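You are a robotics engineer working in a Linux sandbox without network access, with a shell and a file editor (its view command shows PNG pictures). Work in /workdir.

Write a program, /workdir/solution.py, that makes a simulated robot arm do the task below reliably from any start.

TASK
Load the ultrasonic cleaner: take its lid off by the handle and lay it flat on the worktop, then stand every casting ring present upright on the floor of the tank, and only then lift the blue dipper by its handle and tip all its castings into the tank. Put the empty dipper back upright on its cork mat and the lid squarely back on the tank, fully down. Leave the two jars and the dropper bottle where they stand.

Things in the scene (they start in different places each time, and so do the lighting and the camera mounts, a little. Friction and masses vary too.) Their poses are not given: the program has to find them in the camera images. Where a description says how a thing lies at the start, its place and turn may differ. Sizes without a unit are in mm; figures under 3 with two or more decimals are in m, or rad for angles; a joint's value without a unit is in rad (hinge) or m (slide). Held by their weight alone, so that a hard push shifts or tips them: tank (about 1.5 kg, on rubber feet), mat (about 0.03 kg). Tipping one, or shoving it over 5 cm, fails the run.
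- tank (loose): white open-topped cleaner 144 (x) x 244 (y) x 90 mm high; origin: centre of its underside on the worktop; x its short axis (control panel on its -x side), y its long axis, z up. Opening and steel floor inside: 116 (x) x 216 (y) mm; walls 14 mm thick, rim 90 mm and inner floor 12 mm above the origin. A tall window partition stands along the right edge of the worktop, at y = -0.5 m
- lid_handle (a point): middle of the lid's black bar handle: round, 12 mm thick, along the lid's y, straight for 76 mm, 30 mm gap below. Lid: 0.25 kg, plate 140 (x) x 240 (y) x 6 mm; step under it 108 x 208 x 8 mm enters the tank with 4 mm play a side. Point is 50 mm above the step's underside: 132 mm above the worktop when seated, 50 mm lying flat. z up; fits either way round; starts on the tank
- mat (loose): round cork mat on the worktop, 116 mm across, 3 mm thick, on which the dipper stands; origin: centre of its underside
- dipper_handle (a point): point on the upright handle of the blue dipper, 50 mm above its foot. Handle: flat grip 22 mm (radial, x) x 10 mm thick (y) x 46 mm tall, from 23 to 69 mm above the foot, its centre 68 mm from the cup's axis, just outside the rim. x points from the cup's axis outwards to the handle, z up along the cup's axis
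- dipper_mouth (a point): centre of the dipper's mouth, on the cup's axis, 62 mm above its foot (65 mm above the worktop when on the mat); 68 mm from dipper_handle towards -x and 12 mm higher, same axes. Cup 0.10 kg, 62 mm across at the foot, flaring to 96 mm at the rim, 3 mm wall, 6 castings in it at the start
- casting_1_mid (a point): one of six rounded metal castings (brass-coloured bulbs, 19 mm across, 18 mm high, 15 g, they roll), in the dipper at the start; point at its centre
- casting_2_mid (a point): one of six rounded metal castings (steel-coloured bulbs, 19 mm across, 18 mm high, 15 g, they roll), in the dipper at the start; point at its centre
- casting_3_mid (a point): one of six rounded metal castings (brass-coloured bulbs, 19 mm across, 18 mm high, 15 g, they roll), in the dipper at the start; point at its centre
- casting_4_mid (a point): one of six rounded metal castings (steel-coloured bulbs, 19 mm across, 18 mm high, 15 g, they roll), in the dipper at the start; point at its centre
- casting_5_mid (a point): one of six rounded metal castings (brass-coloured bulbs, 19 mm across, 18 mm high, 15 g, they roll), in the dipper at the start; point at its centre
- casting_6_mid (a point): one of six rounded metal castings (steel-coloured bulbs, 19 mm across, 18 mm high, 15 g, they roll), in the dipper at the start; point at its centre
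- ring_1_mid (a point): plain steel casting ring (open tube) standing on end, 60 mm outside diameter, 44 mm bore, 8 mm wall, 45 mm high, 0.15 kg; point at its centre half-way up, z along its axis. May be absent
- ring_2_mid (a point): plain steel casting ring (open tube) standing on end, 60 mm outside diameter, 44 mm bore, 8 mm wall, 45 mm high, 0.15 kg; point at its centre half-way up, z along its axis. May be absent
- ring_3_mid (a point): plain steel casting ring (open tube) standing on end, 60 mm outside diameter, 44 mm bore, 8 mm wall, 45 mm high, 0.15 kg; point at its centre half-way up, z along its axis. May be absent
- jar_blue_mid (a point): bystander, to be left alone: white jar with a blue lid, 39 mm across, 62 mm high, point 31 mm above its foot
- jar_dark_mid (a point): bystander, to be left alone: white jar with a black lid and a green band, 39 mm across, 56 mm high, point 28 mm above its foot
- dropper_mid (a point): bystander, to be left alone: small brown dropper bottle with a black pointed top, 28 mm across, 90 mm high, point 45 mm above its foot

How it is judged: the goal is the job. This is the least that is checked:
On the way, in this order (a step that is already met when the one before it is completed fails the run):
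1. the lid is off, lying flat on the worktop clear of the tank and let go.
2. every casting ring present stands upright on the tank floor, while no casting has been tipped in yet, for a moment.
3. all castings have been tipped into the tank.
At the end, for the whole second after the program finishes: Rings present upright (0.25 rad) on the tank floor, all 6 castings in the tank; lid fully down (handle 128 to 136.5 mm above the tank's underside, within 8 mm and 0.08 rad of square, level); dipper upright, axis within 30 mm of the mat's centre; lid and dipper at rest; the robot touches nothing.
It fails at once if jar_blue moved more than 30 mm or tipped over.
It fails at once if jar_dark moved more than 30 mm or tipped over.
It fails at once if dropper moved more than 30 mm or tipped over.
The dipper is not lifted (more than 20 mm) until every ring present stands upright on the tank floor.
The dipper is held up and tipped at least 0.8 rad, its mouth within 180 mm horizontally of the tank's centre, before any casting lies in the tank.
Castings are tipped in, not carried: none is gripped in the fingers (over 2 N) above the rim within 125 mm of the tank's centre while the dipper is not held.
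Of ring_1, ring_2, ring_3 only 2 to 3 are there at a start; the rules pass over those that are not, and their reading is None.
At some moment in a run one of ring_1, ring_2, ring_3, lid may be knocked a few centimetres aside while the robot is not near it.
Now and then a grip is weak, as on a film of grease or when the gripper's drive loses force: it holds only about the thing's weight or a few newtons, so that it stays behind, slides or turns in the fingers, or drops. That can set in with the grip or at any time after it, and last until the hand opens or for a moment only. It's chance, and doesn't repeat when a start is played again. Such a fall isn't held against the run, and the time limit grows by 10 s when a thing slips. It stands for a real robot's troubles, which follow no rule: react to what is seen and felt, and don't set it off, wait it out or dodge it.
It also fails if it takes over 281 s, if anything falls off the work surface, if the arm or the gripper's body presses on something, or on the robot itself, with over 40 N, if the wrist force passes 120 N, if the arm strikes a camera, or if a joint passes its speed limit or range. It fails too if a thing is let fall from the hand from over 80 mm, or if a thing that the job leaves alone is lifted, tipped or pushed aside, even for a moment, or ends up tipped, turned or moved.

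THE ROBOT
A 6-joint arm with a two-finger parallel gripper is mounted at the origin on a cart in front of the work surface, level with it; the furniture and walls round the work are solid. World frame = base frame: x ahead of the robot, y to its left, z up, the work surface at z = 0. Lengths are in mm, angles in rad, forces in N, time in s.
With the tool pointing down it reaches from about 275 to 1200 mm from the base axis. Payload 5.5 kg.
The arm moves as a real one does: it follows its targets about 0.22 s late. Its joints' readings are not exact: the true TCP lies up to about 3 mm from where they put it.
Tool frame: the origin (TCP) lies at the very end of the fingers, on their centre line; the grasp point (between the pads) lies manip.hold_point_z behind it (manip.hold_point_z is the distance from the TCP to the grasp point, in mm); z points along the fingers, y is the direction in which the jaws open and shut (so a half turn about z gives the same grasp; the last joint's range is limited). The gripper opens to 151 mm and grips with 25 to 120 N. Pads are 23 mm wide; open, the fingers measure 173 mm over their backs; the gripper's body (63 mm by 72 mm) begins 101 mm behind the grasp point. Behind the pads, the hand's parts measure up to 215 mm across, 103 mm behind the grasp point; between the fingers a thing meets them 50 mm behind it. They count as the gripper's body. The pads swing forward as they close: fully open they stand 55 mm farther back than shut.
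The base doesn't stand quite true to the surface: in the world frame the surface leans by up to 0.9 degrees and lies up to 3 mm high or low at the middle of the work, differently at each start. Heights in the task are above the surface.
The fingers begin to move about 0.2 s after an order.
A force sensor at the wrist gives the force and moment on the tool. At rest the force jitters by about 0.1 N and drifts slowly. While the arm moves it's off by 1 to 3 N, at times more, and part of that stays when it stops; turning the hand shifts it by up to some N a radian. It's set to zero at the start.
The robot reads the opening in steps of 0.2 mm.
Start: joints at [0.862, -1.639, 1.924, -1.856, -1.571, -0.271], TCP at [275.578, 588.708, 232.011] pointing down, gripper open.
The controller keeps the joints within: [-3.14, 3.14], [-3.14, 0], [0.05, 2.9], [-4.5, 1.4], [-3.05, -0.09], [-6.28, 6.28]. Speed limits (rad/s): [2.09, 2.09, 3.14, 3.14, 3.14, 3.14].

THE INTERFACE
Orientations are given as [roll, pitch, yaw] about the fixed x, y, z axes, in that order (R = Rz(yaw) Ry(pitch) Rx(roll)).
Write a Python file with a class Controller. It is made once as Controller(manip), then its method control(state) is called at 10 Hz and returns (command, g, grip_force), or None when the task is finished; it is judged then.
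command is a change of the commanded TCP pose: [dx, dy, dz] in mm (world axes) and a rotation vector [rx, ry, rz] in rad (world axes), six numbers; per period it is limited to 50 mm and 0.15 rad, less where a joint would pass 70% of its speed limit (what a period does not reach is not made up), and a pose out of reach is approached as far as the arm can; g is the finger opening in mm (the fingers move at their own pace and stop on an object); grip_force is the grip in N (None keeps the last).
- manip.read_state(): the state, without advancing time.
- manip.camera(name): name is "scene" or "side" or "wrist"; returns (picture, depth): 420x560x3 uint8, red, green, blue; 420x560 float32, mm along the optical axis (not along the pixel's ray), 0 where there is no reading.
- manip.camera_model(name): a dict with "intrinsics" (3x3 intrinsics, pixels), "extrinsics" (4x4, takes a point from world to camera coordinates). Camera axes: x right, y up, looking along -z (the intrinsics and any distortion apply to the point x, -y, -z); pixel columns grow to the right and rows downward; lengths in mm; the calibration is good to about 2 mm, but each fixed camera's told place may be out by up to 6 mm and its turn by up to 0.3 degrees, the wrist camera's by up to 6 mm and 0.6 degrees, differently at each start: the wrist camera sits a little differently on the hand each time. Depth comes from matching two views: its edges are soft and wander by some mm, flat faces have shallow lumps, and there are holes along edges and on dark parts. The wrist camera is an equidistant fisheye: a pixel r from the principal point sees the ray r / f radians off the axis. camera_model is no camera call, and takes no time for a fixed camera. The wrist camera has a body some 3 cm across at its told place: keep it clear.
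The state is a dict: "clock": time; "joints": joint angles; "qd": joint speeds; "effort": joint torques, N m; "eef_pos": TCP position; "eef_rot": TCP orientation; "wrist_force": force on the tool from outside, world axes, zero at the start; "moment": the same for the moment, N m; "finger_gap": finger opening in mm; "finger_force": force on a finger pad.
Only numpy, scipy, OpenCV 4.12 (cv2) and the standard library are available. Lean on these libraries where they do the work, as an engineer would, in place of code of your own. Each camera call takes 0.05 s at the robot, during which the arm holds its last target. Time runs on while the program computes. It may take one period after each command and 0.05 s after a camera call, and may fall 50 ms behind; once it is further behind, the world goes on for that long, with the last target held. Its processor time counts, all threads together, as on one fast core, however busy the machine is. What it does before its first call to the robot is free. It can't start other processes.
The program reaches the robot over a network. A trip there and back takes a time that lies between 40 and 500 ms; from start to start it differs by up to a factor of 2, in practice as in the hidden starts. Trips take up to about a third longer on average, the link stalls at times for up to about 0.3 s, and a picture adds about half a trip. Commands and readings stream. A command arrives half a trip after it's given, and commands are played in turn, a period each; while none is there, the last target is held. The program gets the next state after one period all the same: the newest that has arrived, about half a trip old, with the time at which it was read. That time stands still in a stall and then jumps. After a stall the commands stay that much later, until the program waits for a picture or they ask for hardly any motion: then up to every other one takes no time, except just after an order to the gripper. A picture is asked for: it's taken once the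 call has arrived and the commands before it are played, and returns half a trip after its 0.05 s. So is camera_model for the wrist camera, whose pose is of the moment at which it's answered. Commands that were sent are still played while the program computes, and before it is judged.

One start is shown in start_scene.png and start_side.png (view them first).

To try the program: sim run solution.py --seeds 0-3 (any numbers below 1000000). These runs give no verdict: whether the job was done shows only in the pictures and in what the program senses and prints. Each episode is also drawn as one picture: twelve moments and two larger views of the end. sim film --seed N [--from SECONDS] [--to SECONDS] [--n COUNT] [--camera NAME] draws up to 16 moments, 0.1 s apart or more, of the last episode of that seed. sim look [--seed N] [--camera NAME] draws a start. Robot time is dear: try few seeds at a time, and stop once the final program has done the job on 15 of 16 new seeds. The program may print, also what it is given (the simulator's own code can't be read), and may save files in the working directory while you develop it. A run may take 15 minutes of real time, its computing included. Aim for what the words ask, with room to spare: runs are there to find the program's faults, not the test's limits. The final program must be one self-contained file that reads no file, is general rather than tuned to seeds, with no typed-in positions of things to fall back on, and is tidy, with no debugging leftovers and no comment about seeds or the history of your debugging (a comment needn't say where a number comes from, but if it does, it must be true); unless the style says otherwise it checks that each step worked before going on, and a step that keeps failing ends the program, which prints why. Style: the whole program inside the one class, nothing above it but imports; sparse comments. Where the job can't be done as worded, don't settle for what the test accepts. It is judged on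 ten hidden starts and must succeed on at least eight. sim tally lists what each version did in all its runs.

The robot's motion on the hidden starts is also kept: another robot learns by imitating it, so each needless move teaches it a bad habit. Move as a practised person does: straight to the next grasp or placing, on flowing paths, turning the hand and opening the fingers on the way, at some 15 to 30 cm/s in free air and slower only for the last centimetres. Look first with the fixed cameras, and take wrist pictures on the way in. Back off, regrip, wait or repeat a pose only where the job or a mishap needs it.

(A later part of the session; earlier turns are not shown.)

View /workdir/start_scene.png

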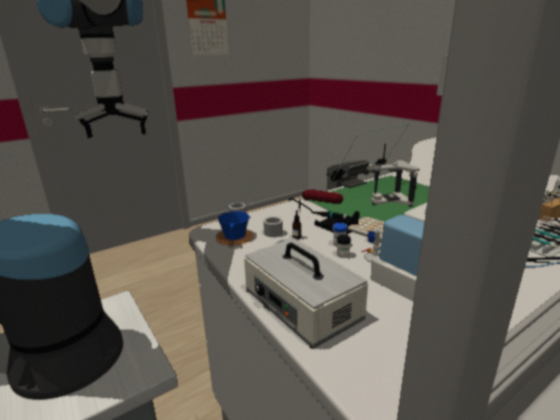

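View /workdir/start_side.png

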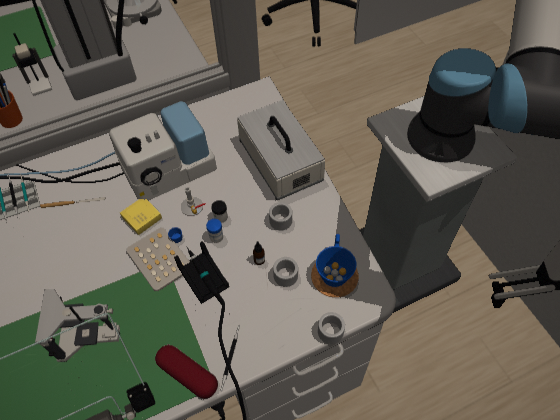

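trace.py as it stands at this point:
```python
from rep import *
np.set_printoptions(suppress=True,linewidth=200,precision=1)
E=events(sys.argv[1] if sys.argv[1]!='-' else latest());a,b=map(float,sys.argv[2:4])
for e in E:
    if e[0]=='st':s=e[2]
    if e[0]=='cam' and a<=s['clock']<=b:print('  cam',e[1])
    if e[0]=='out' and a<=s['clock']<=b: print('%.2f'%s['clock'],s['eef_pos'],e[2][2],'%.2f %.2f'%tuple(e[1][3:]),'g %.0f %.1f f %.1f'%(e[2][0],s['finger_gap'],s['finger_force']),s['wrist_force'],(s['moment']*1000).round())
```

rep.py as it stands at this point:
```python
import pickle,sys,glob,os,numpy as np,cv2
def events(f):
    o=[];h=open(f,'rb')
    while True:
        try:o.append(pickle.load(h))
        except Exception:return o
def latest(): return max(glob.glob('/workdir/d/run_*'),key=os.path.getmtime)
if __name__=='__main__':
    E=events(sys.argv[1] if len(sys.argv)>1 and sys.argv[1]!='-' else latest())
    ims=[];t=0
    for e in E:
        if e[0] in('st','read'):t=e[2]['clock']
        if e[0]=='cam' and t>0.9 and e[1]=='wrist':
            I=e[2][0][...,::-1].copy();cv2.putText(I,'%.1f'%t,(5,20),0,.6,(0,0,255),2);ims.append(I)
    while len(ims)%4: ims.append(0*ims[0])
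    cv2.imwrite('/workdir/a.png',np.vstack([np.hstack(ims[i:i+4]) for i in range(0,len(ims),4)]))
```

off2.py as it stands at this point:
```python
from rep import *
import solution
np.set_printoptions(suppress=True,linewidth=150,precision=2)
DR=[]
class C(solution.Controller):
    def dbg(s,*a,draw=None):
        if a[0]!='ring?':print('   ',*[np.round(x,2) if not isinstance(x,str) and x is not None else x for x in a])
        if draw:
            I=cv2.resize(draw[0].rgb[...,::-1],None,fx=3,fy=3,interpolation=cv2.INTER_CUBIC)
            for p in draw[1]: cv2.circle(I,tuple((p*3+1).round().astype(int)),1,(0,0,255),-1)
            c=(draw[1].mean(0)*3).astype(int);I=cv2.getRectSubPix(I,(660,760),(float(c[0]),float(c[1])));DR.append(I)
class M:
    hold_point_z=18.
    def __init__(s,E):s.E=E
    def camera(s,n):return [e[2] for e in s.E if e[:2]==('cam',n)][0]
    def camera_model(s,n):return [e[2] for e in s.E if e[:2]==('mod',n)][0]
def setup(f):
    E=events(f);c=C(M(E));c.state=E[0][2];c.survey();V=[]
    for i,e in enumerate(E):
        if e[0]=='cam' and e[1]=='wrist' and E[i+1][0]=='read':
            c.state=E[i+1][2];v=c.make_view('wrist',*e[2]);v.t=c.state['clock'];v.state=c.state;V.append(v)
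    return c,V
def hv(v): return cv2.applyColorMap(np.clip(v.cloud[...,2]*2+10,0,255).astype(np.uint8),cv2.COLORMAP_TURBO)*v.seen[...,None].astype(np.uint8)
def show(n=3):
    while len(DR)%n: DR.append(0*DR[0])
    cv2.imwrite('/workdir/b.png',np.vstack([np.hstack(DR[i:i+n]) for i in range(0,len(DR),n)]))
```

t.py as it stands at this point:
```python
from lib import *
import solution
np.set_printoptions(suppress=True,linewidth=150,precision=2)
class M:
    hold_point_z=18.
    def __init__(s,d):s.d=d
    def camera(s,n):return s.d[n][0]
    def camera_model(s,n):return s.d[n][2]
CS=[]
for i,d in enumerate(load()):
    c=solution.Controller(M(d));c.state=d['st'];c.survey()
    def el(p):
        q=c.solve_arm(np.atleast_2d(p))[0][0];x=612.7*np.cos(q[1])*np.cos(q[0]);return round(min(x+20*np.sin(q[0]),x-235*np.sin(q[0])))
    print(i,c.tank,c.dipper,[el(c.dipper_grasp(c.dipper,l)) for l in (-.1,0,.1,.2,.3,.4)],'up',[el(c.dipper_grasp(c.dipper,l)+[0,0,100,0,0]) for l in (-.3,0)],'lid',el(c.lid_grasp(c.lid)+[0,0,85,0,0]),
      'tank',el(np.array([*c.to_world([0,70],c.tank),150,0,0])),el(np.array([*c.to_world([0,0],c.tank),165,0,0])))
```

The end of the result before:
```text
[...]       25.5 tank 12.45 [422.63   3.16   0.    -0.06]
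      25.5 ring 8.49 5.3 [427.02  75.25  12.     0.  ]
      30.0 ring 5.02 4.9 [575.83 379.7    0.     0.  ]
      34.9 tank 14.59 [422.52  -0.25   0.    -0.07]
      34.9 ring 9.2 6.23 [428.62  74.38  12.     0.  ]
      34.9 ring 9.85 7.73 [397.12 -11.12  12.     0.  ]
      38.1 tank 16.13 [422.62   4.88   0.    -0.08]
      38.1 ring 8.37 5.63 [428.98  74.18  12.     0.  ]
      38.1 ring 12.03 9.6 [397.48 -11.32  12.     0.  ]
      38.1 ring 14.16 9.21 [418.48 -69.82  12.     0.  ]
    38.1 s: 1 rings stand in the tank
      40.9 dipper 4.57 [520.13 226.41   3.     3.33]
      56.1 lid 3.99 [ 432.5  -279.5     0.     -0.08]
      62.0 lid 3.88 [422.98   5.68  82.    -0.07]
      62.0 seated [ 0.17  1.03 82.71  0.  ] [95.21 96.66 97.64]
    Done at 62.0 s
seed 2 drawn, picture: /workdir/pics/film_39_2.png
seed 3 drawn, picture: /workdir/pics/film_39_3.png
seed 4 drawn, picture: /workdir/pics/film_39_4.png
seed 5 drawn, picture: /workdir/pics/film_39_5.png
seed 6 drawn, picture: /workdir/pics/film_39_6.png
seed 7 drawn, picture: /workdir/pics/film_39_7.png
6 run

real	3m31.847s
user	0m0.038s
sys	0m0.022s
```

```bash
cd /workdir; python3 trace.py d/run_407920_21127.pkl 6.3 8.2; echo; python3 trace.py d/run_402930_21162.pkl 58 59.7; echo; python3 trace.py d/run_410856_21128.pkl 26.3 28; cat > peaks.py <<'E'
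from rep import *
np.set_printoptions(suppress=True,linewidth=200,precision=1)
for f in sys.argv[1:]:
    last=-9;print(f)
    for e in events(f):
        if e[0]=='st' and np.linalg.norm(e[2]['wrist_force'])>15 and e[2]['clock']>last+.25: s=e[2];last=s['clock'];print('  %.1f'%s['clock'],s['eef_pos'],s['wrist_force'],round(s['finger_gap'],1))
E
python3 peaks.py d/run_404046_21127.pkl d/run_404908_21127.pkl; sim film --seed 3 --from 48 --to 52 --n 12 --camera wrist;  python3 rep.py d/run_406126_21176.pkl; cp a.png a7.png; python3 rep.py d/run_404046_21127.pkl
```

View /workdir/pics/film_39_3.png

View /workdir/a7.png

```text
6.36 [ 513.7 -181.7  127. ] [ 513.4 -181.9  113.2] 1.46 0.00 g 0 56.1 f 0.0 [-0.4  0.5 -0.6] [-32.   9. -12.]
6.48 [ 513.4 -181.8  119.3] [ 513.4 -181.9  113.2] 1.46 0.00 g 0 56.1 f 0.0 [ 0.1  0.3 -0.2] [-33.   7.  -3.]
6.58 [ 513.3 -181.8  115.9] [ 513.4 -181.9  113.2] 1.46 0.00 g 0 56.1 f 0.0 [ 0.2 -0.2 -0.5] [-16. -12.  -0.]
6.67 [ 513.3 -181.8  114.4] [ 513.4 -181.9  113.2] 1.46 0.00 g 0 44.4 f 0.0 [-0.  -0.  -0.4] [-36. -15.  -5.]
6.78 [ 513.3 -181.9  113.7] [ 513.4 -181.9  113.2] 1.46 0.00 g 0 28.4 f 0.0 [ 0.2  0.1 -0.2] [-25.  -9.  -5.]
6.87 [ 513.3 -181.9  113.4] [ 513.4 -181.9  113.2] 1.46 0.00 g 0 13.6 f 0.0 [ 0.2 -0.1  0.1] [-21.  -9.  -3.]
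6.98 [ 513.7 -182.1  113.8] [ 513.4 -181.9  113.2] 1.46 0.00 g 0 8.8 f 40.7 [-1.8  1.4  8.3] [547. 723.   5.]
7.08 [ 513.7 -182.2  113.8] [ 513.3 -181.9  116.4] 1.46 0.00 g 0 8.8 f 40.8 [-2.3  1.7  9. ] [651. 851.  -4.]
7.17 [ 513.7 -182.2  113.7] [ 513.3 -182.   122.8] 1.46 0.00 g 0 8.8 f 40.8 [-2.2  1.9  9.2] [695. 891.  -3.]
7.28 [ 513.7 -182.2  113.8] [ 513.3 -182.2  135.1] 1.46 0.00 g 0 8.8 f 40.0 [ 0.4 -0.3  2.9] [-105. -103.    9.]
7.38 [ 513.3 -181.8  114.2] [ 513.3 -182.4  154.4] 1.46 0.00 g 0 9.0 f 35.3 [-0.2  0.2 -3.5] [-24.  27.  15.]
7.47 [ 513.1 -181.7  116.7] [ 516.7 -182.3  176. ] 1.47 0.00 g 0 10.0 f 21.3 [ 0.2 -0.3 -2.8] [-27. -46.  -9.]
7.57 [ 513.1 -181.8  122.2] [ 525.  -181.6  192.3] 1.49 0.00 g 0 10.0 f 18.6 [ 0.3  0.  -3. ] [-24. -32.   6.]
7.67 [ 513.3 -182.2  134.2] [ 538.2 -180.3  204.3] 1.51 0.00 g 0 3.1 f 0.0 [ 1.4 -0.9  0.8] [-121. -212.  -12.]
7.78 [ 514.5 -182.4  150. ] [ 538.2 -180.3  204.3] 1.51 0.00 g 0 0.0 f 0.0 [-1.   0.5 -1. ] [-42.  99.   7.]
7.88 [ 518.1 -182.4  167.6] [ 538.2 -180.3  204.3] 1.51 0.00 g 44 -0.0 f 0.0 [-1.2 -0.7  0.5] [-40. 120.  -2.]
7.96 [ 523.9 -182.   181.2] [ 538.2 -180.3  204.3] 1.51 0.00 g 44 -0.0 f 0.0 [-0.7 -0.1  0.8] [-29.  34.  10.]
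8.08 [ 532.4 -181.3  195.4] [ 538.2 -180.3  204.3] 1.51 0.00 g 44 0.0 f 0.0 [0.4 0.3 1.4] [ -15. -111.  -11.]
8.18 [ 535.5 -180.8  200.2] [ 538.2 -180.3  204.3] 1.51 0.00 g 44 0.0 f 0.0 [ 0.3 -0.2  0.5] [-22. -70.  -3.]

58.04 [ 486.3 -318.1   41.5] [ 486.3 -318.1   37. ] -0.04 0.00 g 0 56.1 f 0.0 [ 0.4 -0.5 -0.4] [ 12. -49.  13.]
58.14 [ 486.2 -318.1   38.9] [ 486.3 -318.1   37. ] -0.04 0.00 g 0 52.2 f 0.0 [ 0.3 -0.2 -0.1] [-18. -42.  16.]
58.24 [ 486.2 -318.1   37.8] [ 486.3 -318.1   37. ] -0.04 0.00 g 0 36.3 f 0.0 [ 0.2 -0.2  0.1] [ -3. -54.   7.]
58.33 [ 486.2 -318.1   37.4] [ 486.3 -318.1   37. ] -0.04 0.00 g 0 21.7 f 0.0 [ 0.3  0.  -0.1] [  8. -57.  -2.]
58.44 [ 486.6 -318.5   37.6] [ 486.3 -318.1   37. ] -0.04 0.00 g 0 8.6 f 40.9 [-1.5  1.8  8.6] [887. 624. -27.]
58.53 [ 486.6 -318.5   37.6] [ 486.3 -318.1   40.1] -0.04 0.00 g 0 8.6 f 41.1 [-1.8  2.2 10.6] [908. 781. -20.]
58.63 [ 486.6 -318.5   37.6] [ 486.4 -318.2   46.2] -0.04 0.00 g 0 8.6 f 41.2 [-2.2  2.5 11.1] [1010.  877.  -10.]
58.73 [ 486.6 -318.4   37.7] [ 486.5 -318.2   57.8] -0.04 0.00 g 0 8.6 f 40.0 [ 0.8 -1.  -0. ] [-205. -261.   -2.]
58.84 [ 486.1 -317.9   39. ] [ 486.6 -318.2   75.9] -0.04 0.00 g 0 8.6 f 40.1 [-0.1 -0.7 -3.6] [ 26. -33.  -2.]
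58.93 [ 486.  -317.8   42.7] [ 486.7 -317.8   99. ] -0.03 0.00 g 0 8.6 f 40.1 [ 0.1 -0.4 -3.9] [  0. -49.  12.]
59.03 [ 486.1 -317.8   50.7] [ 486.1 -314.7  117.2] -0.01 0.00 g 0 8.6 f 40.1 [ 0.  -0.5 -3.7] [ 23. -43.  15.]
59.08 [ 486.2 -317.8   55.5] [ 484.8 -308.9  130.4] 0.03 0.00 g 0 8.6 f 40.1 [ 0.5 -0.6 -3.7] [ -4. -51.   0.]
59.23 [ 486.6 -317.8   81.3] [ 482.7 -300.   140. ] 0.09 0.00 g 0 8.6 f 35.9 [-0.4 -0.9 -3.4] [-65. -86.  25.]
59.33 [ 486.6 -316.4   99.2] [ 479.5 -287.1  145.7] 0.18 0.00 g 0 9.4 f 23.7 [-0.5 -0.9 -2.6] [ -98. -100.   17.]
59.43 [ 485.9 -312.9  115. ] [ 479.5 -287.1  145.7] 0.18 0.00 g 0 1.7 f 0.0 [0.2 0.  0.8] [ -83. -105.   10.]
59.54 [ 484.4 -305.9  128.7] [ 479.5 -287.1  145.7] 0.18 0.00 g 44 0.0 f 0.0 [-0.2 -1.5  0.1] [-106.  -69.    5.]
59.64 [ 482.3 -297.5  137.5] [ 479.5 -287.1  145.7] 0.18 0.00 g 44 -0.0 f 0.0 [0.6 0.3 0. ] [129. -18.  12.]

26.32 [ 452.6 -124.2  141.7] [ 454.7 -105.6  138.4] 1.47 0.00 g 0 58.6 f 37.5 [-0.  -0.2 -1.9] [-36. -46.  -1.]
26.42 [ 452.7 -123.2  141.5] [456.4 -89.1 135.3] 1.47 0.00 g 0 58.6 f 37.5 [-0.  -0.5 -1.8] [-60. -48.   8.]
26.50 [ 453.  -120.8  141.1] [458.7 -66.7 131.2] 1.47 0.00 g 0 58.6 f 37.5 [-0.6 -0.7 -1.7] [-97. -21.   4.]
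26.62 [ 453.8 -113.7  139.8] [461.2 -42.  126.6] 1.47 0.00 g 0 58.6 f 37.5 [ 0.  -0.7 -1.5] [-174.   -7.    7.]
26.72 [ 455.1 -103.   137.8] [463.4 -20.7 120.9] 1.46 0.00 g 0 58.6 f 37.5 [ 0.5 -1.5 -1.4] [-197.  -25.    1.]
26.82 [457.  -87.  134.8] [465.   -5.4 111.3] 1.46 0.00 g 0 58.6 f 37.5 [ 0.3 -1.3 -2.1] [-156.  -25.   -4.]
26.92 [459.3 -67.  131.1] [465.9   4.7  98.2] 1.46 0.00 g 0 58.6 f 37.5 [-0.1 -0.  -1.1] [-16. -42.  -6.]
27.02 [461.6 -45.9 126.3] [466.3  10.3  80.9] 1.46 0.00 g 0 58.6 f 37.5 [ 0.3  0.4 -1.5] [121. -62.  -6.]
27.12 [463.6 -26.8 119.6] [466.3  11.3  65. ] 1.46 0.00 g 0 58.6 f 37.5 [-0.6  1.6 -1.7] [194. -60.  11.]
27.22 [465.  -11.7 110. ] [466.2  11.3  55.2] 1.46 0.00 g 0 58.6 f 37.5 [ 0.6  1.7 -0.8] [200. -68. -10.]
27.31 [465.9  -1.6  98.3] [466.1  11.3  49.8] 1.46 0.00 g 0 58.6 f 37.5 [ 0.3  1.5 -2. ] [207. -60.   4.]
27.43 [468.6   4.6  83.6] [466.1  11.3  44.7] 1.46 0.00 g 0 58.6 f 45.8 [-10.7  -1.8  83.1] [-1114.  4735.    52.]
27.52 [472.8   5.7  75.7] [466.1  11.3  41.8] 1.46 0.00 g 0 58.6 f 56.4 [-11.1  -3.5 103.5] [-1934.  4886.   146.]
d/run_404046_21127.pkl
  14.9 [557.1 140.1  21.8] [-4.5 -0.4 15.5] 59.1
  18.4 [446.1   5.4  36.2] [-11.7   4.3  49.6] 58.4
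  22.7 [643.7 192.3  22.2] [-4.6 -0.9 14.4] 58.2
d/run_404908_21127.pkl
  63.4 [464.7 -79.  116.4] [-4.3  0.3 31.6] 9.4
picture: /workdir/pics/part_4_3.png
```

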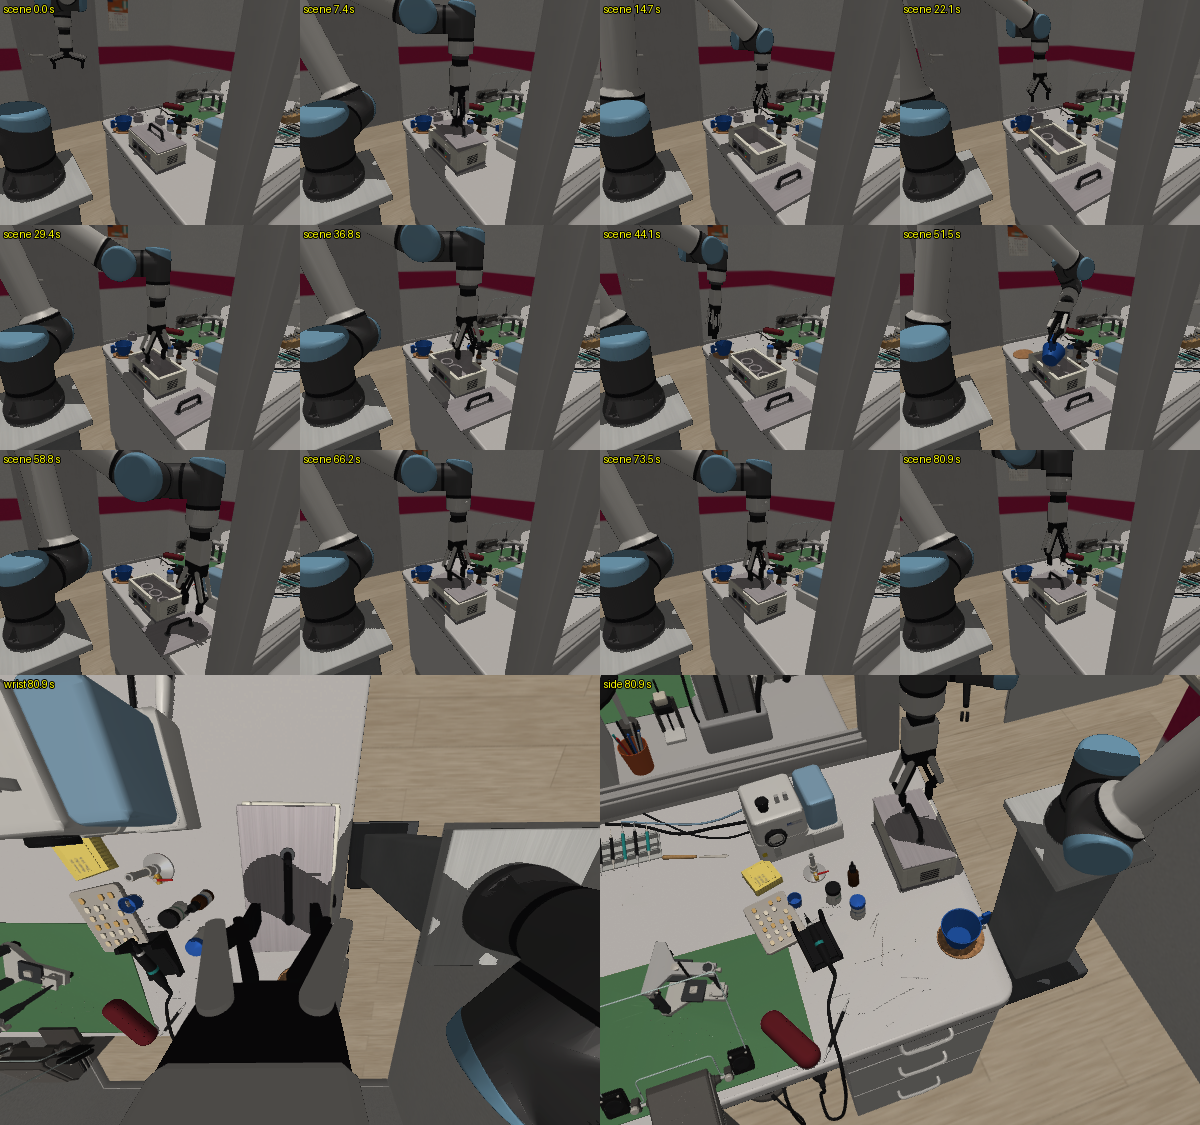

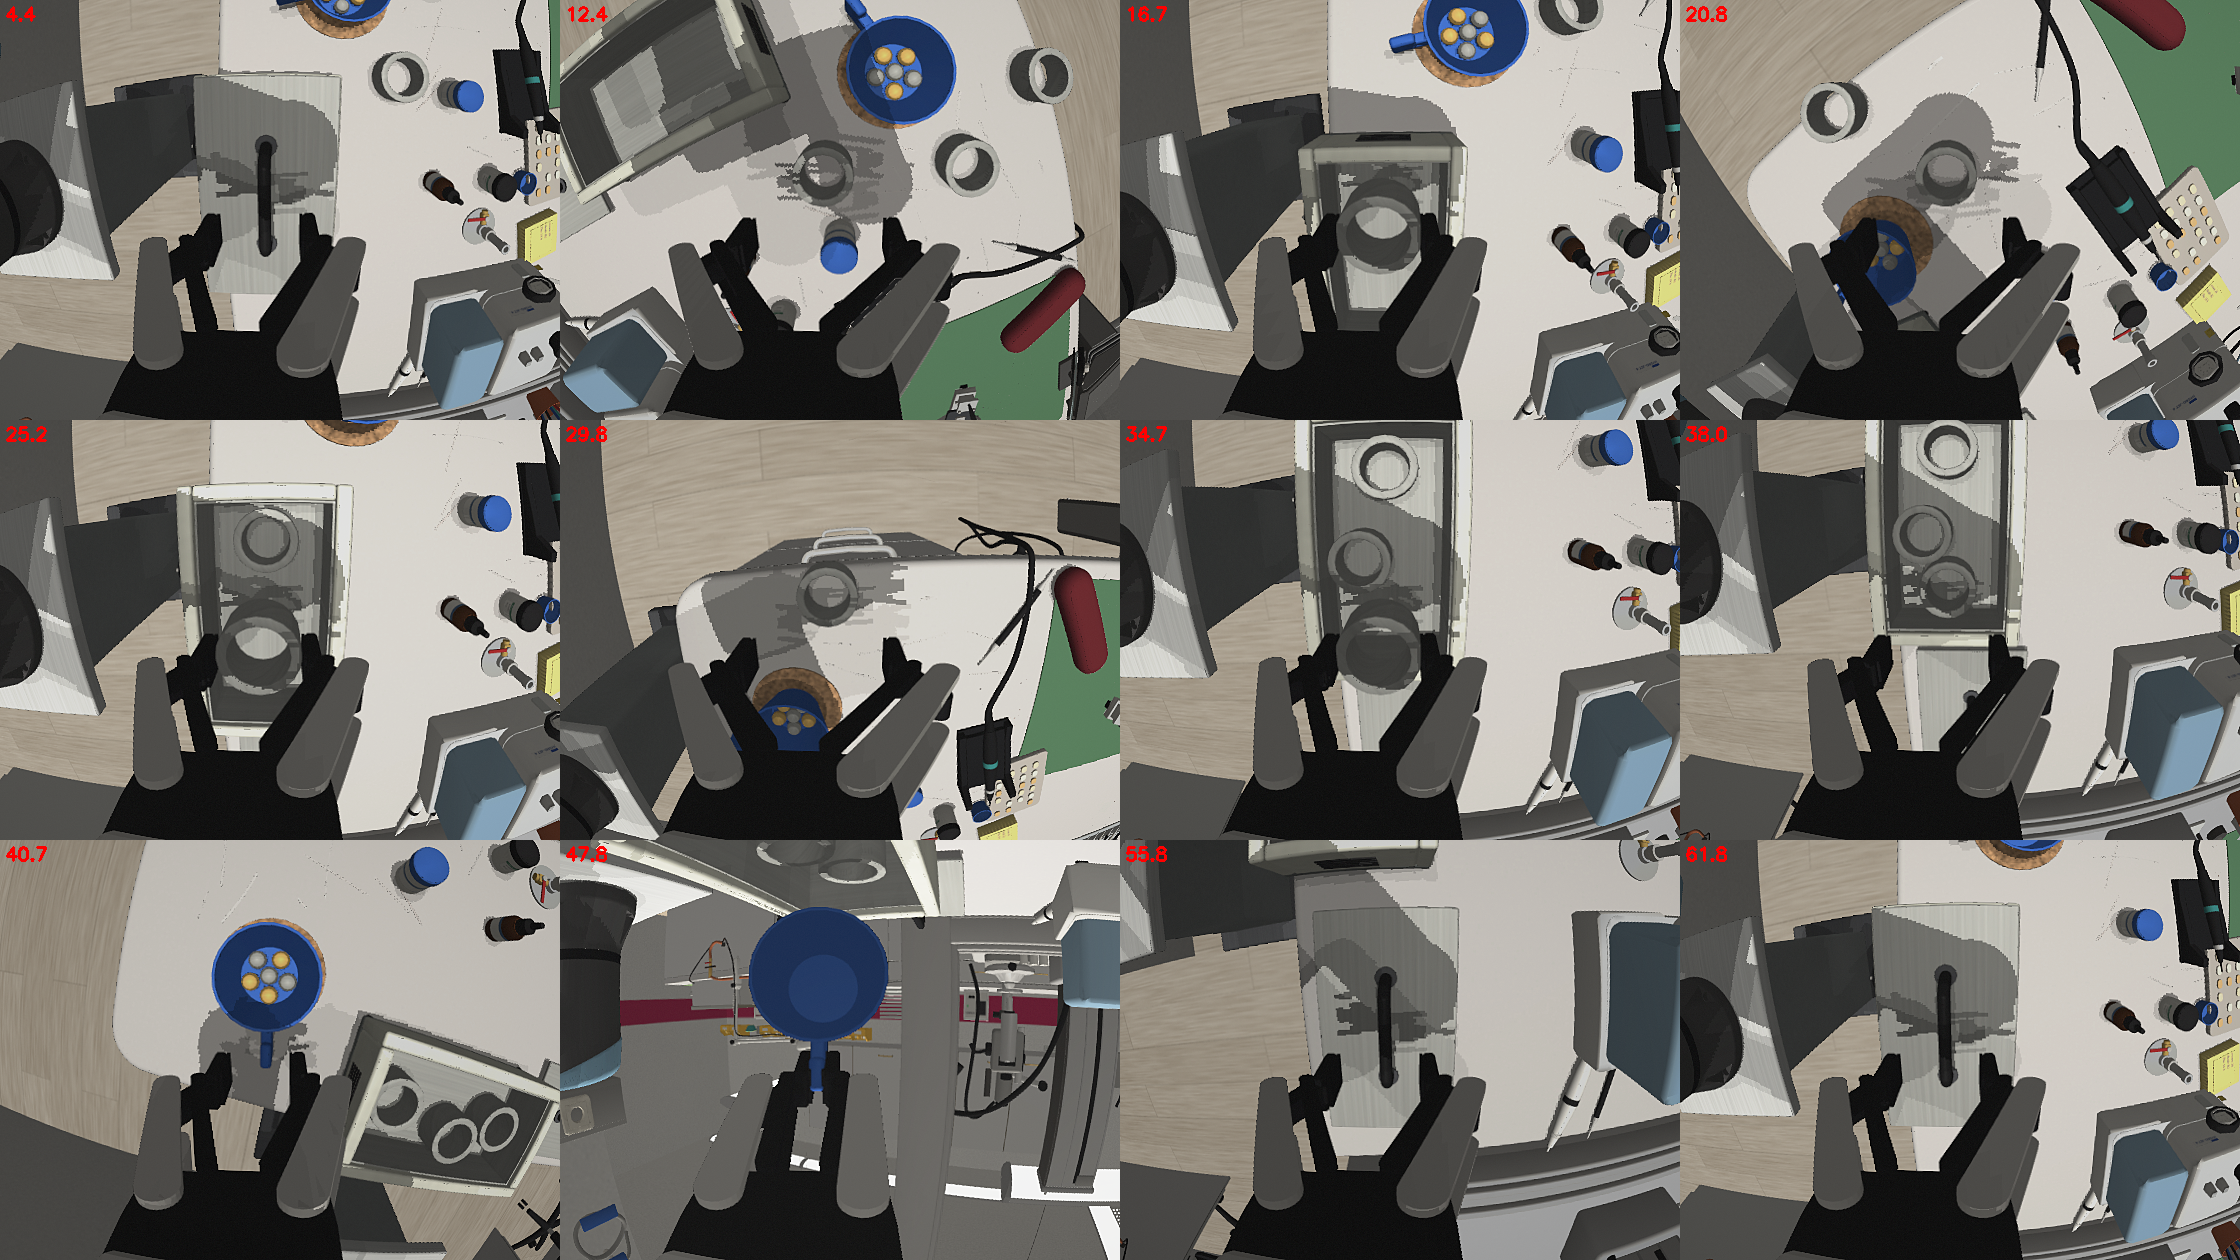

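```bash
cd /workdir; sim film --seed 3 --from 53 --to 57.5 --n 9 --camera wrist; python3 trace.py d/run_404046_21127.pkl 14.5 19.2 | awk 'NR<7||NR>30'; cat > t.py <<'E'
from off2 import *
for f in ['404046_21127','404908_21127','402930_21162','406126_21176','410856_21128']:
    c,V=setup('d/run_%s.pkl'%f)
    for v in V:
        h=v.cloud[...,2][v.seen&(v.cloud[...,0]>350)]
        print('%.1f z %.1f'%(v.t,v.z),np.degrees(c.fit_plane(v)[:2]),'floor %.1f rim %.1f'%tuple(np.median(np.r_[h[abs(h-a)<5],a]) for a in (12,90)),v.state['eef_pos'])
E
python3 t.py
```

View /workdir/pics/part_4_3.png

View /workdir/pics/part_5_3.png

```text
picture: /workdir/pics/part_5_3.png
14.59 [556.3 140.   23.1] [556.5 140.1  21. ] 1.51 0.00 g 0 86.6 f 0.0 [ 0.2 -0.1 -0.4] [-32. -23.  -3.]
14.70 [556.4 140.1  21.8] [556.5 140.1  21. ] 1.51 0.00 g 0 69.7 f 0.0 [ 0.  -0.1 -0.3] [-39. -16.   6.]
14.79 [557.  140.   21.9] [556.5 140.1  21. ] 1.51 0.00 g 0 59.1 f 35.2 [-1.4 -0.1 10.9] [109. 998.  24.]
14.90 [557.1 140.1  21.8] [556.5 140.1  24.2] 1.51 0.00 g 0 59.1 f 35.6 [-4.5 -0.4 15.5] [ -21. 1988.   21.]
14.98 [557.1 140.1  21.8] [556.3 139.8  30.3] 1.51 0.00 g 0 59.1 f 35.7 [-4.7 -0.3 16.3] [ -34. 2089.   25.]
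15.09 [557.1 140.1  21.9] [555.2 138.3  41.8] 1.51 0.00 g 0 59.1 f 35.6 [-0.4 -0.   6.9] [-26. 298.   4.]
17.80 [445.3   4.9  91.2] [444.6   6.   40.8] 1.50 0.00 g 0 58.4 f 41.5 [-0.2  0.3 -1.6] [-46.  -1.  -1.]
17.91 [445.    5.3  73.1] [444.6   6.1  35.6] 1.50 0.00 g 0 58.4 f 41.5 [ 0.1 -0.6 -2.1] [-21.  -2.  18.]
18.00 [444.8   5.6  60.4] [444.6   6.1  32.6] 1.50 0.00 g 0 58.4 f 41.5 [ 0.2 -0.1 -2.2] [-46.  -9.  18.]
18.11 [444.6   5.8  49.6] [444.6   6.1  32.6] 1.50 0.00 g 0 58.4 f 41.5 [ 0.4  0.2 -1.7] [-44.  -7.   3.]
18.22 [444.5   6.   41.8] [444.6   6.1  32.6] 1.50 0.00 g 69 58.4 f 41.5 [-0.5 -0.5 -1.7] [-35.  19.  11.]
18.32 [444.4   6.1  37. ] [444.6   6.1  32.6] 1.50 0.00 g 69 58.4 f 41.7 [-0.9 -0.1 -0. ] [78. 84.  2.]
18.42 [446.1   5.4  36.2] [444.6   6.1  32.6] 1.50 0.00 g 69 58.4 f 45.4 [-11.7   4.3  49.6] [1921. 5479.   63.]
18.51 [447.    5.   35.9] [444.6   6.1  32.6] 1.50 0.00 g 69 59.9 f 13.5 [-1.  -0.3 19.1] [249. 909.  18.]
18.62 [444.8   6.   33.2] [444.6   6.   36. ] 1.50 0.00 g 69 68.9 f 0.0 [-0.3  0.  -0.1] [-19.  44.   5.]
18.71 [444.6   6.1  32.8] [444.6   5.9  46. ] 1.50 0.00 g 69 68.9 f 0.0 [ 0.  -0.1 -0. ] [-54. -11.   1.]
18.82 [444.5   6.1  32.9] [444.6   5.7  62.8] 1.50 0.00 g 69 68.9 f 0.0 [-0.  -0.1 -0.4] [-52.  16.   9.]
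18.92 [444.4   6.1  35. ] [444.6   5.4  85.5] 1.50 0.00 g 69 68.9 f 0.0 [-0.3  0.1 -0.7] [-42.  -9.  -1.]
19.00 [444.4   6.   39.7] [447.    7.2 104.4] 1.50 0.00 g 69 68.9 f 0.0 [-0.   0.3 -1.5] [-40.  -0.  -7.]
19.12 [444.5   5.8  52.5] [453.1  12.3 117.6] 1.50 0.00 g 69 68.9 f 0.0 [-0.1  0.1 -1.7] [-37.  -2.   3.]
    tank 8.41 [435.71 -72.08   0.     0.02]
    dipper 9.56 [472.64 278.36   3.     3.77]
4.8 z 3.0 [0.03 0.42] floor 12.2 rim 94.0 [435.76 -73.75 185.16]
13.2 z 2.0 [-0.02  0.4 ] floor 11.4 rim 89.2 [548.68 116.52 123.67]
17.0 z 2.7 [-0.05  0.39] floor 11.9 rim 90.0 [444.91   4.43 132.99]
21.0 z 1.7 [-0.02  0.35] floor 10.9 rim 88.6 [636.83 170.17 124.42]
25.1 z 2.9 [0.01 0.41] floor 12.4 rim 90.1 [439.7  -63.86 131.7 ]
29.9 z 0.8 [-0.12  0.23] floor 11.1 rim 90.0 [546.52 355.63 126.93]
35.1 z 2.8 [0.04 0.43] floor 12.6 rim 90.0 [ 431.13 -130.74  131.2 ]
38.3 z 3.2 [0.04 0.42] floor 12.7 rim 89.9 [ 434.96 -153.39  157.95]
41.1 z 1.8 [-0.09  0.2 ] floor 12.1 rim 90.0 [421.57 239.32 114.34]
48.1 z 16.9 [ 0.36 -0.25] floor 12.2 rim 91.7 [420.02 -85.16 215.02]
56.2 z 2.6 [0.17 0.17] floor 13.3 rim 90.0 [ 482.6  -306.76  103.19]
56.5 z 2.8 [0.22 0.16] floor 13.3 rim 90.1 [ 482.51 -308.86  102.96]
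62.9 z 3.3 [0.03 0.42] floor 12.3 rim 93.7 [441.96 -66.39 188.15]
    tank 6.83 [466.17 -78.59   0.    -0.02]
    dipper 8.93 [455.43 210.75   3.     3.14]
4.8 z 2.8 [-0.08  0.47] floor 12.0 rim 94.1 [463.02 -78.84 183.81]
13.6 z 2.0 [-0.01  0.43] floor 10.6 rim 88.4 [663.53 148.73 123.78]
18.3 z 2.6 [-0.13  0.46] floor 11.8 rim 89.9 [463.39  -9.9  130.52]
22.4 z 1.9 [-0.18  0.34] floor 10.6 rim 90.0 [575.96 246.3  122.67]
26.9 z 2.6 [-0.09  0.46] floor 12.5 rim 90.1 [459.33 -77.91 130.08]
31.9 z 1.3 [-0.09  0.22] floor 10.3 rim 90.0 [593.88 362.32 123.3 ]
37.2 z 2.2 [-0.06  0.48] floor 12.8 rim 90.2 [ 457.68 -146.94  129.64]
40.6 z 2.7 [-0.03  0.48] floor 12.9 rim 90.0 [ 456.73 -168.11  157.43]
43.7 z 2.6 [-0.27  0.12] floor 12.1 rim 89.5 [387.65 210.18 107.72]
50.5 z 0.0 [0. 0.] floor 12.1 rim 89.8 [439.35 -96.55 217.12]
58.2 z 2.1 [-0.01  0.29] floor 13.6 rim 90.0 [ 450.67 -307.55  103.67]
64.9 z 2.1 [-0.18  0.3 ] floor 11.6 rim 91.2 [462.01 -77.83 186.23]
69.8 z 1.9 [-0.15  0.28] floor 11.6 rim 91.1 [462.04 -77.85 186.11]
74.4 z 1.9 [-0.17  0.29] floor 11.7 rim 91.2 [462.04 -77.84 186.13]
79.3 z 2.0 [-0.19  0.28] floor 11.7 rim 91.2 [462.   -77.82 186.23]
    tank 9.67 [422.91 -82.08   0.     0.08]
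    dipper 7.73 [529.3  299.08   3.     3.98]
4.8 z 1.9 [-0.07  0.32] floor 12.0 rim 93.7 [424.64 -82.21 194.19]
13.0 z 0.2 [-0.26  0.16] floor 13.1 rim 89.1 [564.32 111.74 129.51]
17.9 z 1.2 [-0.13  0.28] floor 12.1 rim 90.0 [432.35 -16.76 140.33]
21.9 z 0.7 [-0.22  0.22] floor 11.1 rim 88.3 [500.31 162.83 130.25]
25.9 z 1.5 [-0.07  0.28] floor 12.7 rim 90.0 [424.19 -84.85 139.14]
30.5 z -0.1 [-0.21  0.2 ] floor 12.0 rim 88.1 [677.59 254.36 128.91]
35.4 z 1.5 [-0.06  0.28] floor 12.8 rim 90.0 [ 423.69 -145.69  139.28]
38.8 z 1.9 [-0.02  0.24] floor 12.9 rim 89.8 [ 426.56 -177.69  167.87]
41.7 z 0.1 [-0.26  0.18] floor 12.3 rim 90.0 [488.91 252.46 120.08]
48.7 z 14.9 [ 0.02 -0.67] floor 12.1 rim 91.2 [ 412.6  -110.23  222.17]
56.8 z 1.0 [-0.1   0.18] floor 13.6 rim 90.1 [ 488.53 -317.42  112.85]
62.2 z 2.0 [-0.06  0.3 ] floor 12.5 rim 89.8 [431.25 -89.02 195.92]
    tank 6.92 [423.53  11.99   0.    -0.06]
    dipper 5.62 [520.13 229.41   3.     3.35]
4.6 z 2.4 [-0.06  0.37] floor 11.8 rim 92.9 [422.38  10.51 188.63]
12.7 z 1.5 [-0.18  0.25] floor 12.6 rim 89.9 [596.39 118.24 127.09]
16.9 z 1.8 [-0.09  0.33] floor 12.5 rim 90.2 [427.37  74.19 135.6 ]
21.0 z 1.0 [0.02 0.25] floor 11.1 rim 87.8 [628.45 248.33 128.89]
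25.5 z 2.1 [-0.07  0.37] floor 12.8 rim 90.2 [421.78   5.66 134.08]
30.0 z 0.7 [-0.13  0.08] floor 11.0 rim 90.0 [573.82 365.82 129.96]
34.9 z 2.2 [-0.03  0.36] floor 13.1 rim 90.3 [417.19 -62.54 133.58]
38.1 z 2.6 [-0.02  0.36] floor 13.0 rim 90.2 [416.52 -85.96 161.31]
40.9 z 1.4 [-0.14  0.24] floor 12.4 rim 87.8 [458.84 214.83 116.85]
48.0 z 1.9 [ 0.27 -0.49] floor 13.9 rim 88.5 [409.89 -25.03 216.75]
56.1 z 2.4 [0.06 0.34] floor 13.5 rim 90.2 [ 431.84 -278.56  105.48]
62.0 z 3.3 [-0.05  0.37] floor 11.8 rim 92.9 [421.79   1.26 190.33]
    tank 7.47 [455.43 -61.26   0.    -0.09]
    dipper 9.59 [475.41 270.17   3.     3.14]
4.7 z 2.7 [0.05 0.36] floor 12.4 rim 94.4 [457.27 -60.5  196.13]
13.1 z 1.4 [-0.09  0.27] floor 11.5 rim 88.7 [501.   133.52 131.36]
17.0 z 1.9 [-0.02  0.31] floor 12.0 rim 89.3 [466.72  13.84 142.31]
21.3 z 0.6 [0.   0.21] floor 11.0 rim 88.6 [651.02 275.46 129.67]
26.0 z 2.2 [0.06 0.33] floor 12.6 rim 89.5 [ 452.63 -124.26  141.93]
```

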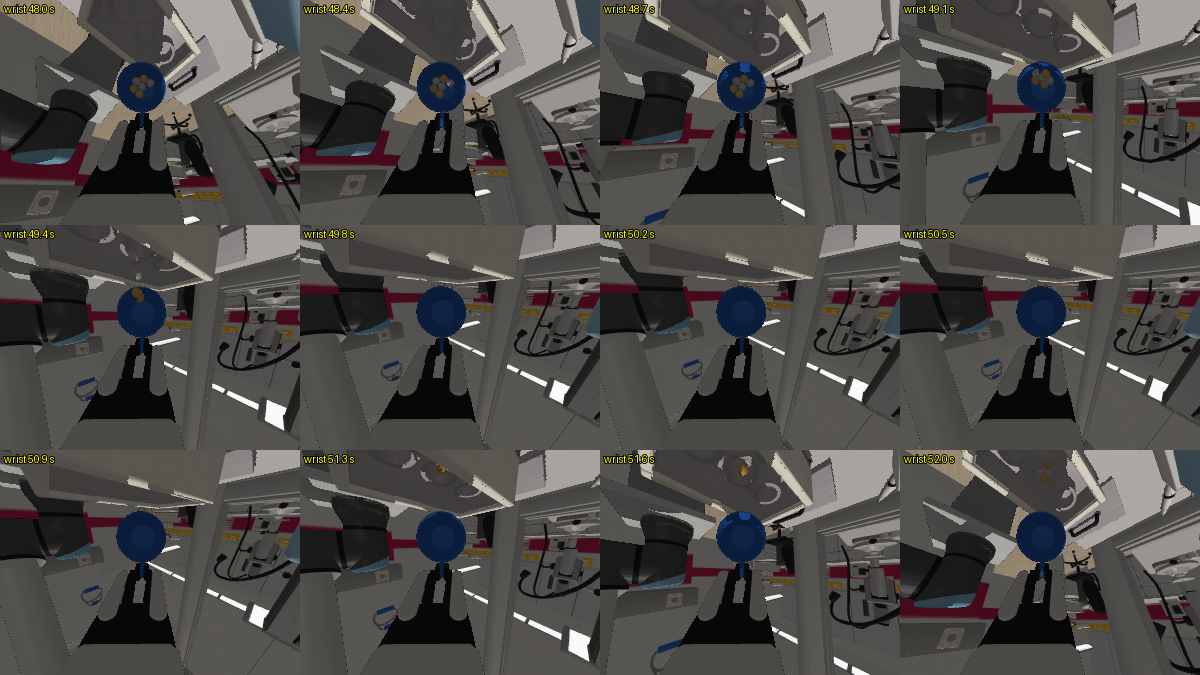

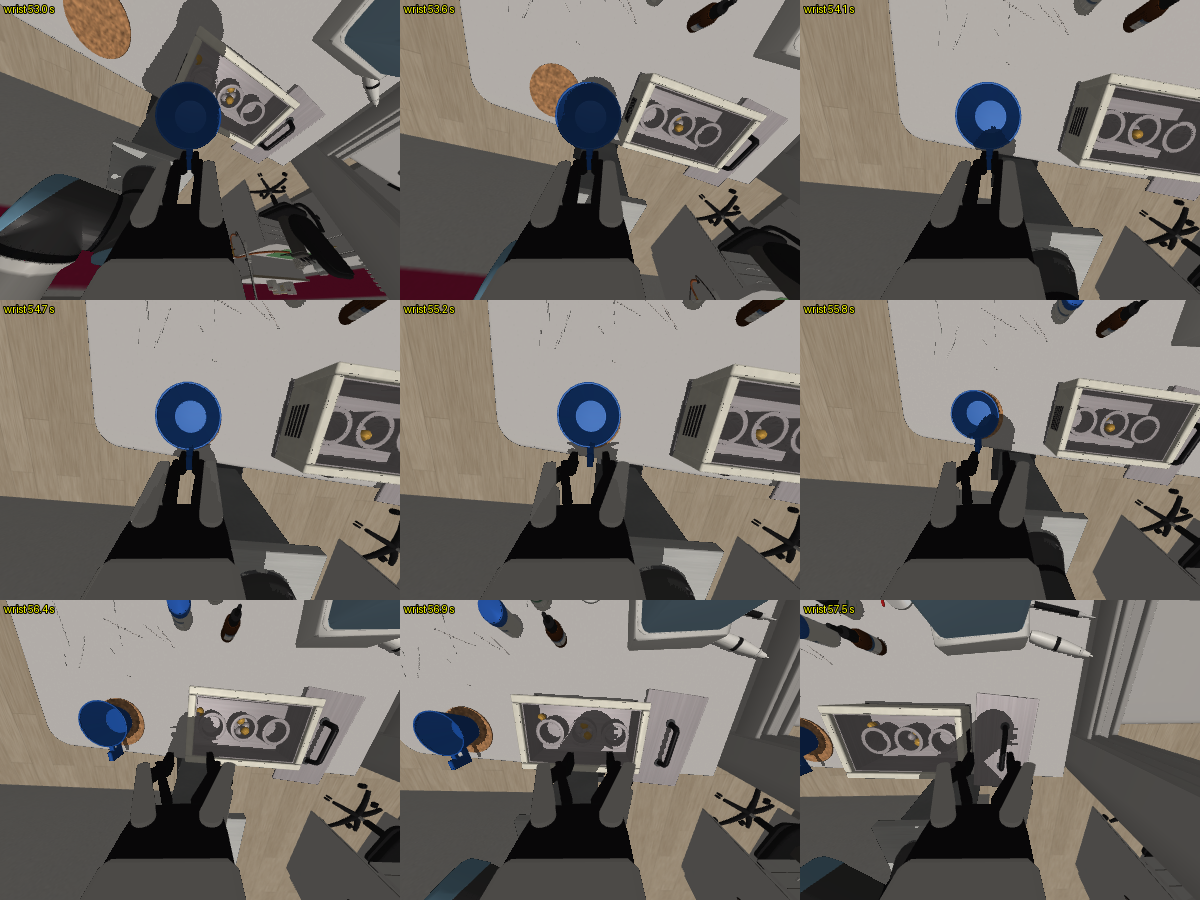

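```bash
cd /workdir; python3 trace.py d/run_404046_21127.pkl 15.1 17.3; cat > t.py <<'E'
from off2 import *
from scipy.spatial.transform import Rotation as R
o=[]
for f in ['404046_21127','404908_21127','402930_21162','406126_21176','410856_21128']:
    c,V=setup('d/run_%s.pkl'%f)
    for v in V:
        if abs(v.state['finger_gap']-58.5)>1.5: continue
        c.state=v.state;T=np.linalg.inv(np.linalg.inv(c.surface)@c.hand_matrix())
        P=(v.cloud+[0,0,v.z]).reshape(-1,3)@T[:3,:3].T+T[:3,3]
        r=np.hypot(P[:,0],P[:,1]);k=(abs(r-26)<3)&(abs(P[:,1])<14)&(P[:,2]>-40)&(P[:,2]<30)
        print(f,'%.1f'%v.t,[np.percentile(P[k&(s*P[:,0]>0),2],[15,30,50]).round(1) for s in(1,-1)],v.state['finger_force'])
        if f[:6] in('404046','402930'):o.append(cv2.resize(v.rgb[130:300,180:340,::-1],None,fx=2,fy=2))
cv2.imwrite('a.png',np.hstack(o))
E
python3 t.py | grep -v '^  '
```

View /workdir/a.png

```text
15.19 [556.4 140.   22.8] [551.4 133.5  59.1] 1.51 0.00 g 0 58.9 f 37.4 [-0.7 -0.  -1.9] [-37.  50.  -8.]
15.26 [556.1 140.   24.9] [543.6 123.8  80.2] 1.51 0.00 g 0 58.9 f 37.4 [-0.5  0.1 -2.3] [  6. -22.   8.]
15.39 [555.3 138.9  34. ] [533.  110.8 100.3] 1.51 0.00 g 0 58.4 f 41.5 [ 0.3  0.2 -3.2] [ 31. -44. -14.]
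15.48 [554.  136.8  44.2] [521.1  96.3 118.4] 1.51 0.00 g 0 58.4 f 41.5 [-0.1  0.5 -1.8] [  44. -103.   -4.]
15.59 [550.5 132.3  58.1] [507.9  80.2 134.2] 1.51 0.00 g 0 58.4 f 41.5 [-0.1  0.6 -2.7] [ 119. -103.   -1.]
15.69 [544.5 124.3  74.8] [493.3  62.4 146.5] 1.51 0.00 g 0 58.4 f 41.5 [ 1.1  0.1 -2.6] [  92. -113.   14.]
15.79 [536.  113.2  93. ] [477.4  43.1 153.6] 1.51 0.00 g 0 58.4 f 41.5 [ 0.5 -0.2 -1.9] [ 61. -86.  10.]
15.89 [525.4  99.7 110.8] [462.7  25.4 154.8] 1.51 0.00 g 0 58.4 f 41.5 [ 0.2 -0.4 -1.2] [ 57. -70.  10.]
15.99 [513.   84.2 126.7] [452.4  13.  151.8] 1.51 0.00 g 0 58.4 f 41.5 [-0.  -0.2 -1.1] [ 44. -78.  -2.]
16.10 [497.9  65.5 140.4] [446.7   6.2 144.9] 1.51 0.00 g 0 58.4 f 41.5 [ 0.5 -0.   0.4] [ -2. -24.  -1.]
16.19 [484.4  49.2 147.8] [445.    4.3 136.2] 1.51 0.00 g 0 58.4 f 41.5 [-0.2 -0.7 -1.2] [-90.  44.   8.]
16.30 [469.5  31.7 151.2] [444.9   4.3 132.9] 1.51 0.00 g 0 58.4 f 41.5 [ 0.2 -1.3 -0.3] [-191.  110.    0.]
16.39 [459.6  20.3 150. ] [444.9   4.3 132.9] 1.51 0.00 g 0 58.4 f 41.5 [-0.4 -1.2 -0.6] [-203.  135.   24.]
16.50 [451.8  11.6 144.8] [444.9   4.3 132.9] 1.51 0.00 g 0 58.4 f 41.5 [-0.4 -0.6 -1.1] [-188.  106.    9.]
16.58 [448.5   8.  140.2] [444.9   4.3 132.9] 1.51 0.00 g 0 58.4 f 41.5 [-0.1 -0.1 -2.7] [-119.   94.   -1.]
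16.70 [446.1   5.7 135.8] [444.9   4.3 132.9] 1.51 0.00 g 0 58.4 f 41.5 [-0.2 -0.4 -1.8] [-74.  26.  -0.]
  cam wrist
16.78 [445.4   5.  134.3] [444.9   4.4 129.9] 1.51 0.00 g 0 58.4 f 41.5 [-0.4 -0.3 -1.3] [-68.   9.  15.]
17.21 [444.8   4.3 132.8] [444.8   4.5 124. ] 1.51 0.00 g 0 58.4 f 41.5 [-0.1 -0.1 -1.3] [-54.  12.   1.]
404046_21127 17.0 [array([-18.9, -18.5, -17.4]), array([-18.5, -18.1, -17.6])] 41.48203554097563
404046_21127 25.1 [array([-21.8, -21. , -15.3]), array([-21.9, -21.4, -20.8])] 37.378550483845174
404046_21127 35.1 [array([-22.7, -21.7, -15.5]), array([-22.4, -21.5, -18.3])] 37.34558928350452
404908_21127 18.3 [array([-22. , -21.3, -19.6]), array([-21.5, -21. , -19.8])] 37.33398228418082
404908_21127 26.9 [array([-22.2, -21.1, -14. ]), array([-21.8, -21.2, -19.1])] 37.22728740429375
404908_21127 37.2 [array([-22.6, -21.7, -15.5]), array([-22.2, -21.4, -17.7])] 37.24610010438482
402930_21162 17.9 [array([-22.1, -21.6, -20.9]), array([-21.9, -21.4, -21. ])] 37.39766502461862
402930_21162 25.9 [array([-21.8, -20.8, -13.8]), array([-22. , -21.6, -20.9])] 37.325112011972124
402930_21162 35.4 [array([-21.6, -20.6, -14.7]), array([-21.5, -21.1, -20.5])] 37.66870753381227
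406126_21176 16.9 [array([-22.2, -21.6, -20.6]), array([-22. , -21.7, -21.2])] 37.121817722731976
406126_21176 25.5 [array([-22.3, -21.8, -20.8]), array([-22. , -21.6, -21.1])] 37.51678068190813
406126_21176 34.9 [array([-22.8, -22.2, -21.1]), array([-22.5, -22.1, -21.6])] 37.579999695708466
410856_21128 17.0 [array([-21. , -20.4, -16.5]), array([-20.9, -20.4, -19.7])] 37.438025353476405
410856_21128 26.0 [array([-21. , -20.1, -13.6]), array([-21. , -20.5, -19.6])] 37.46572067728266
```

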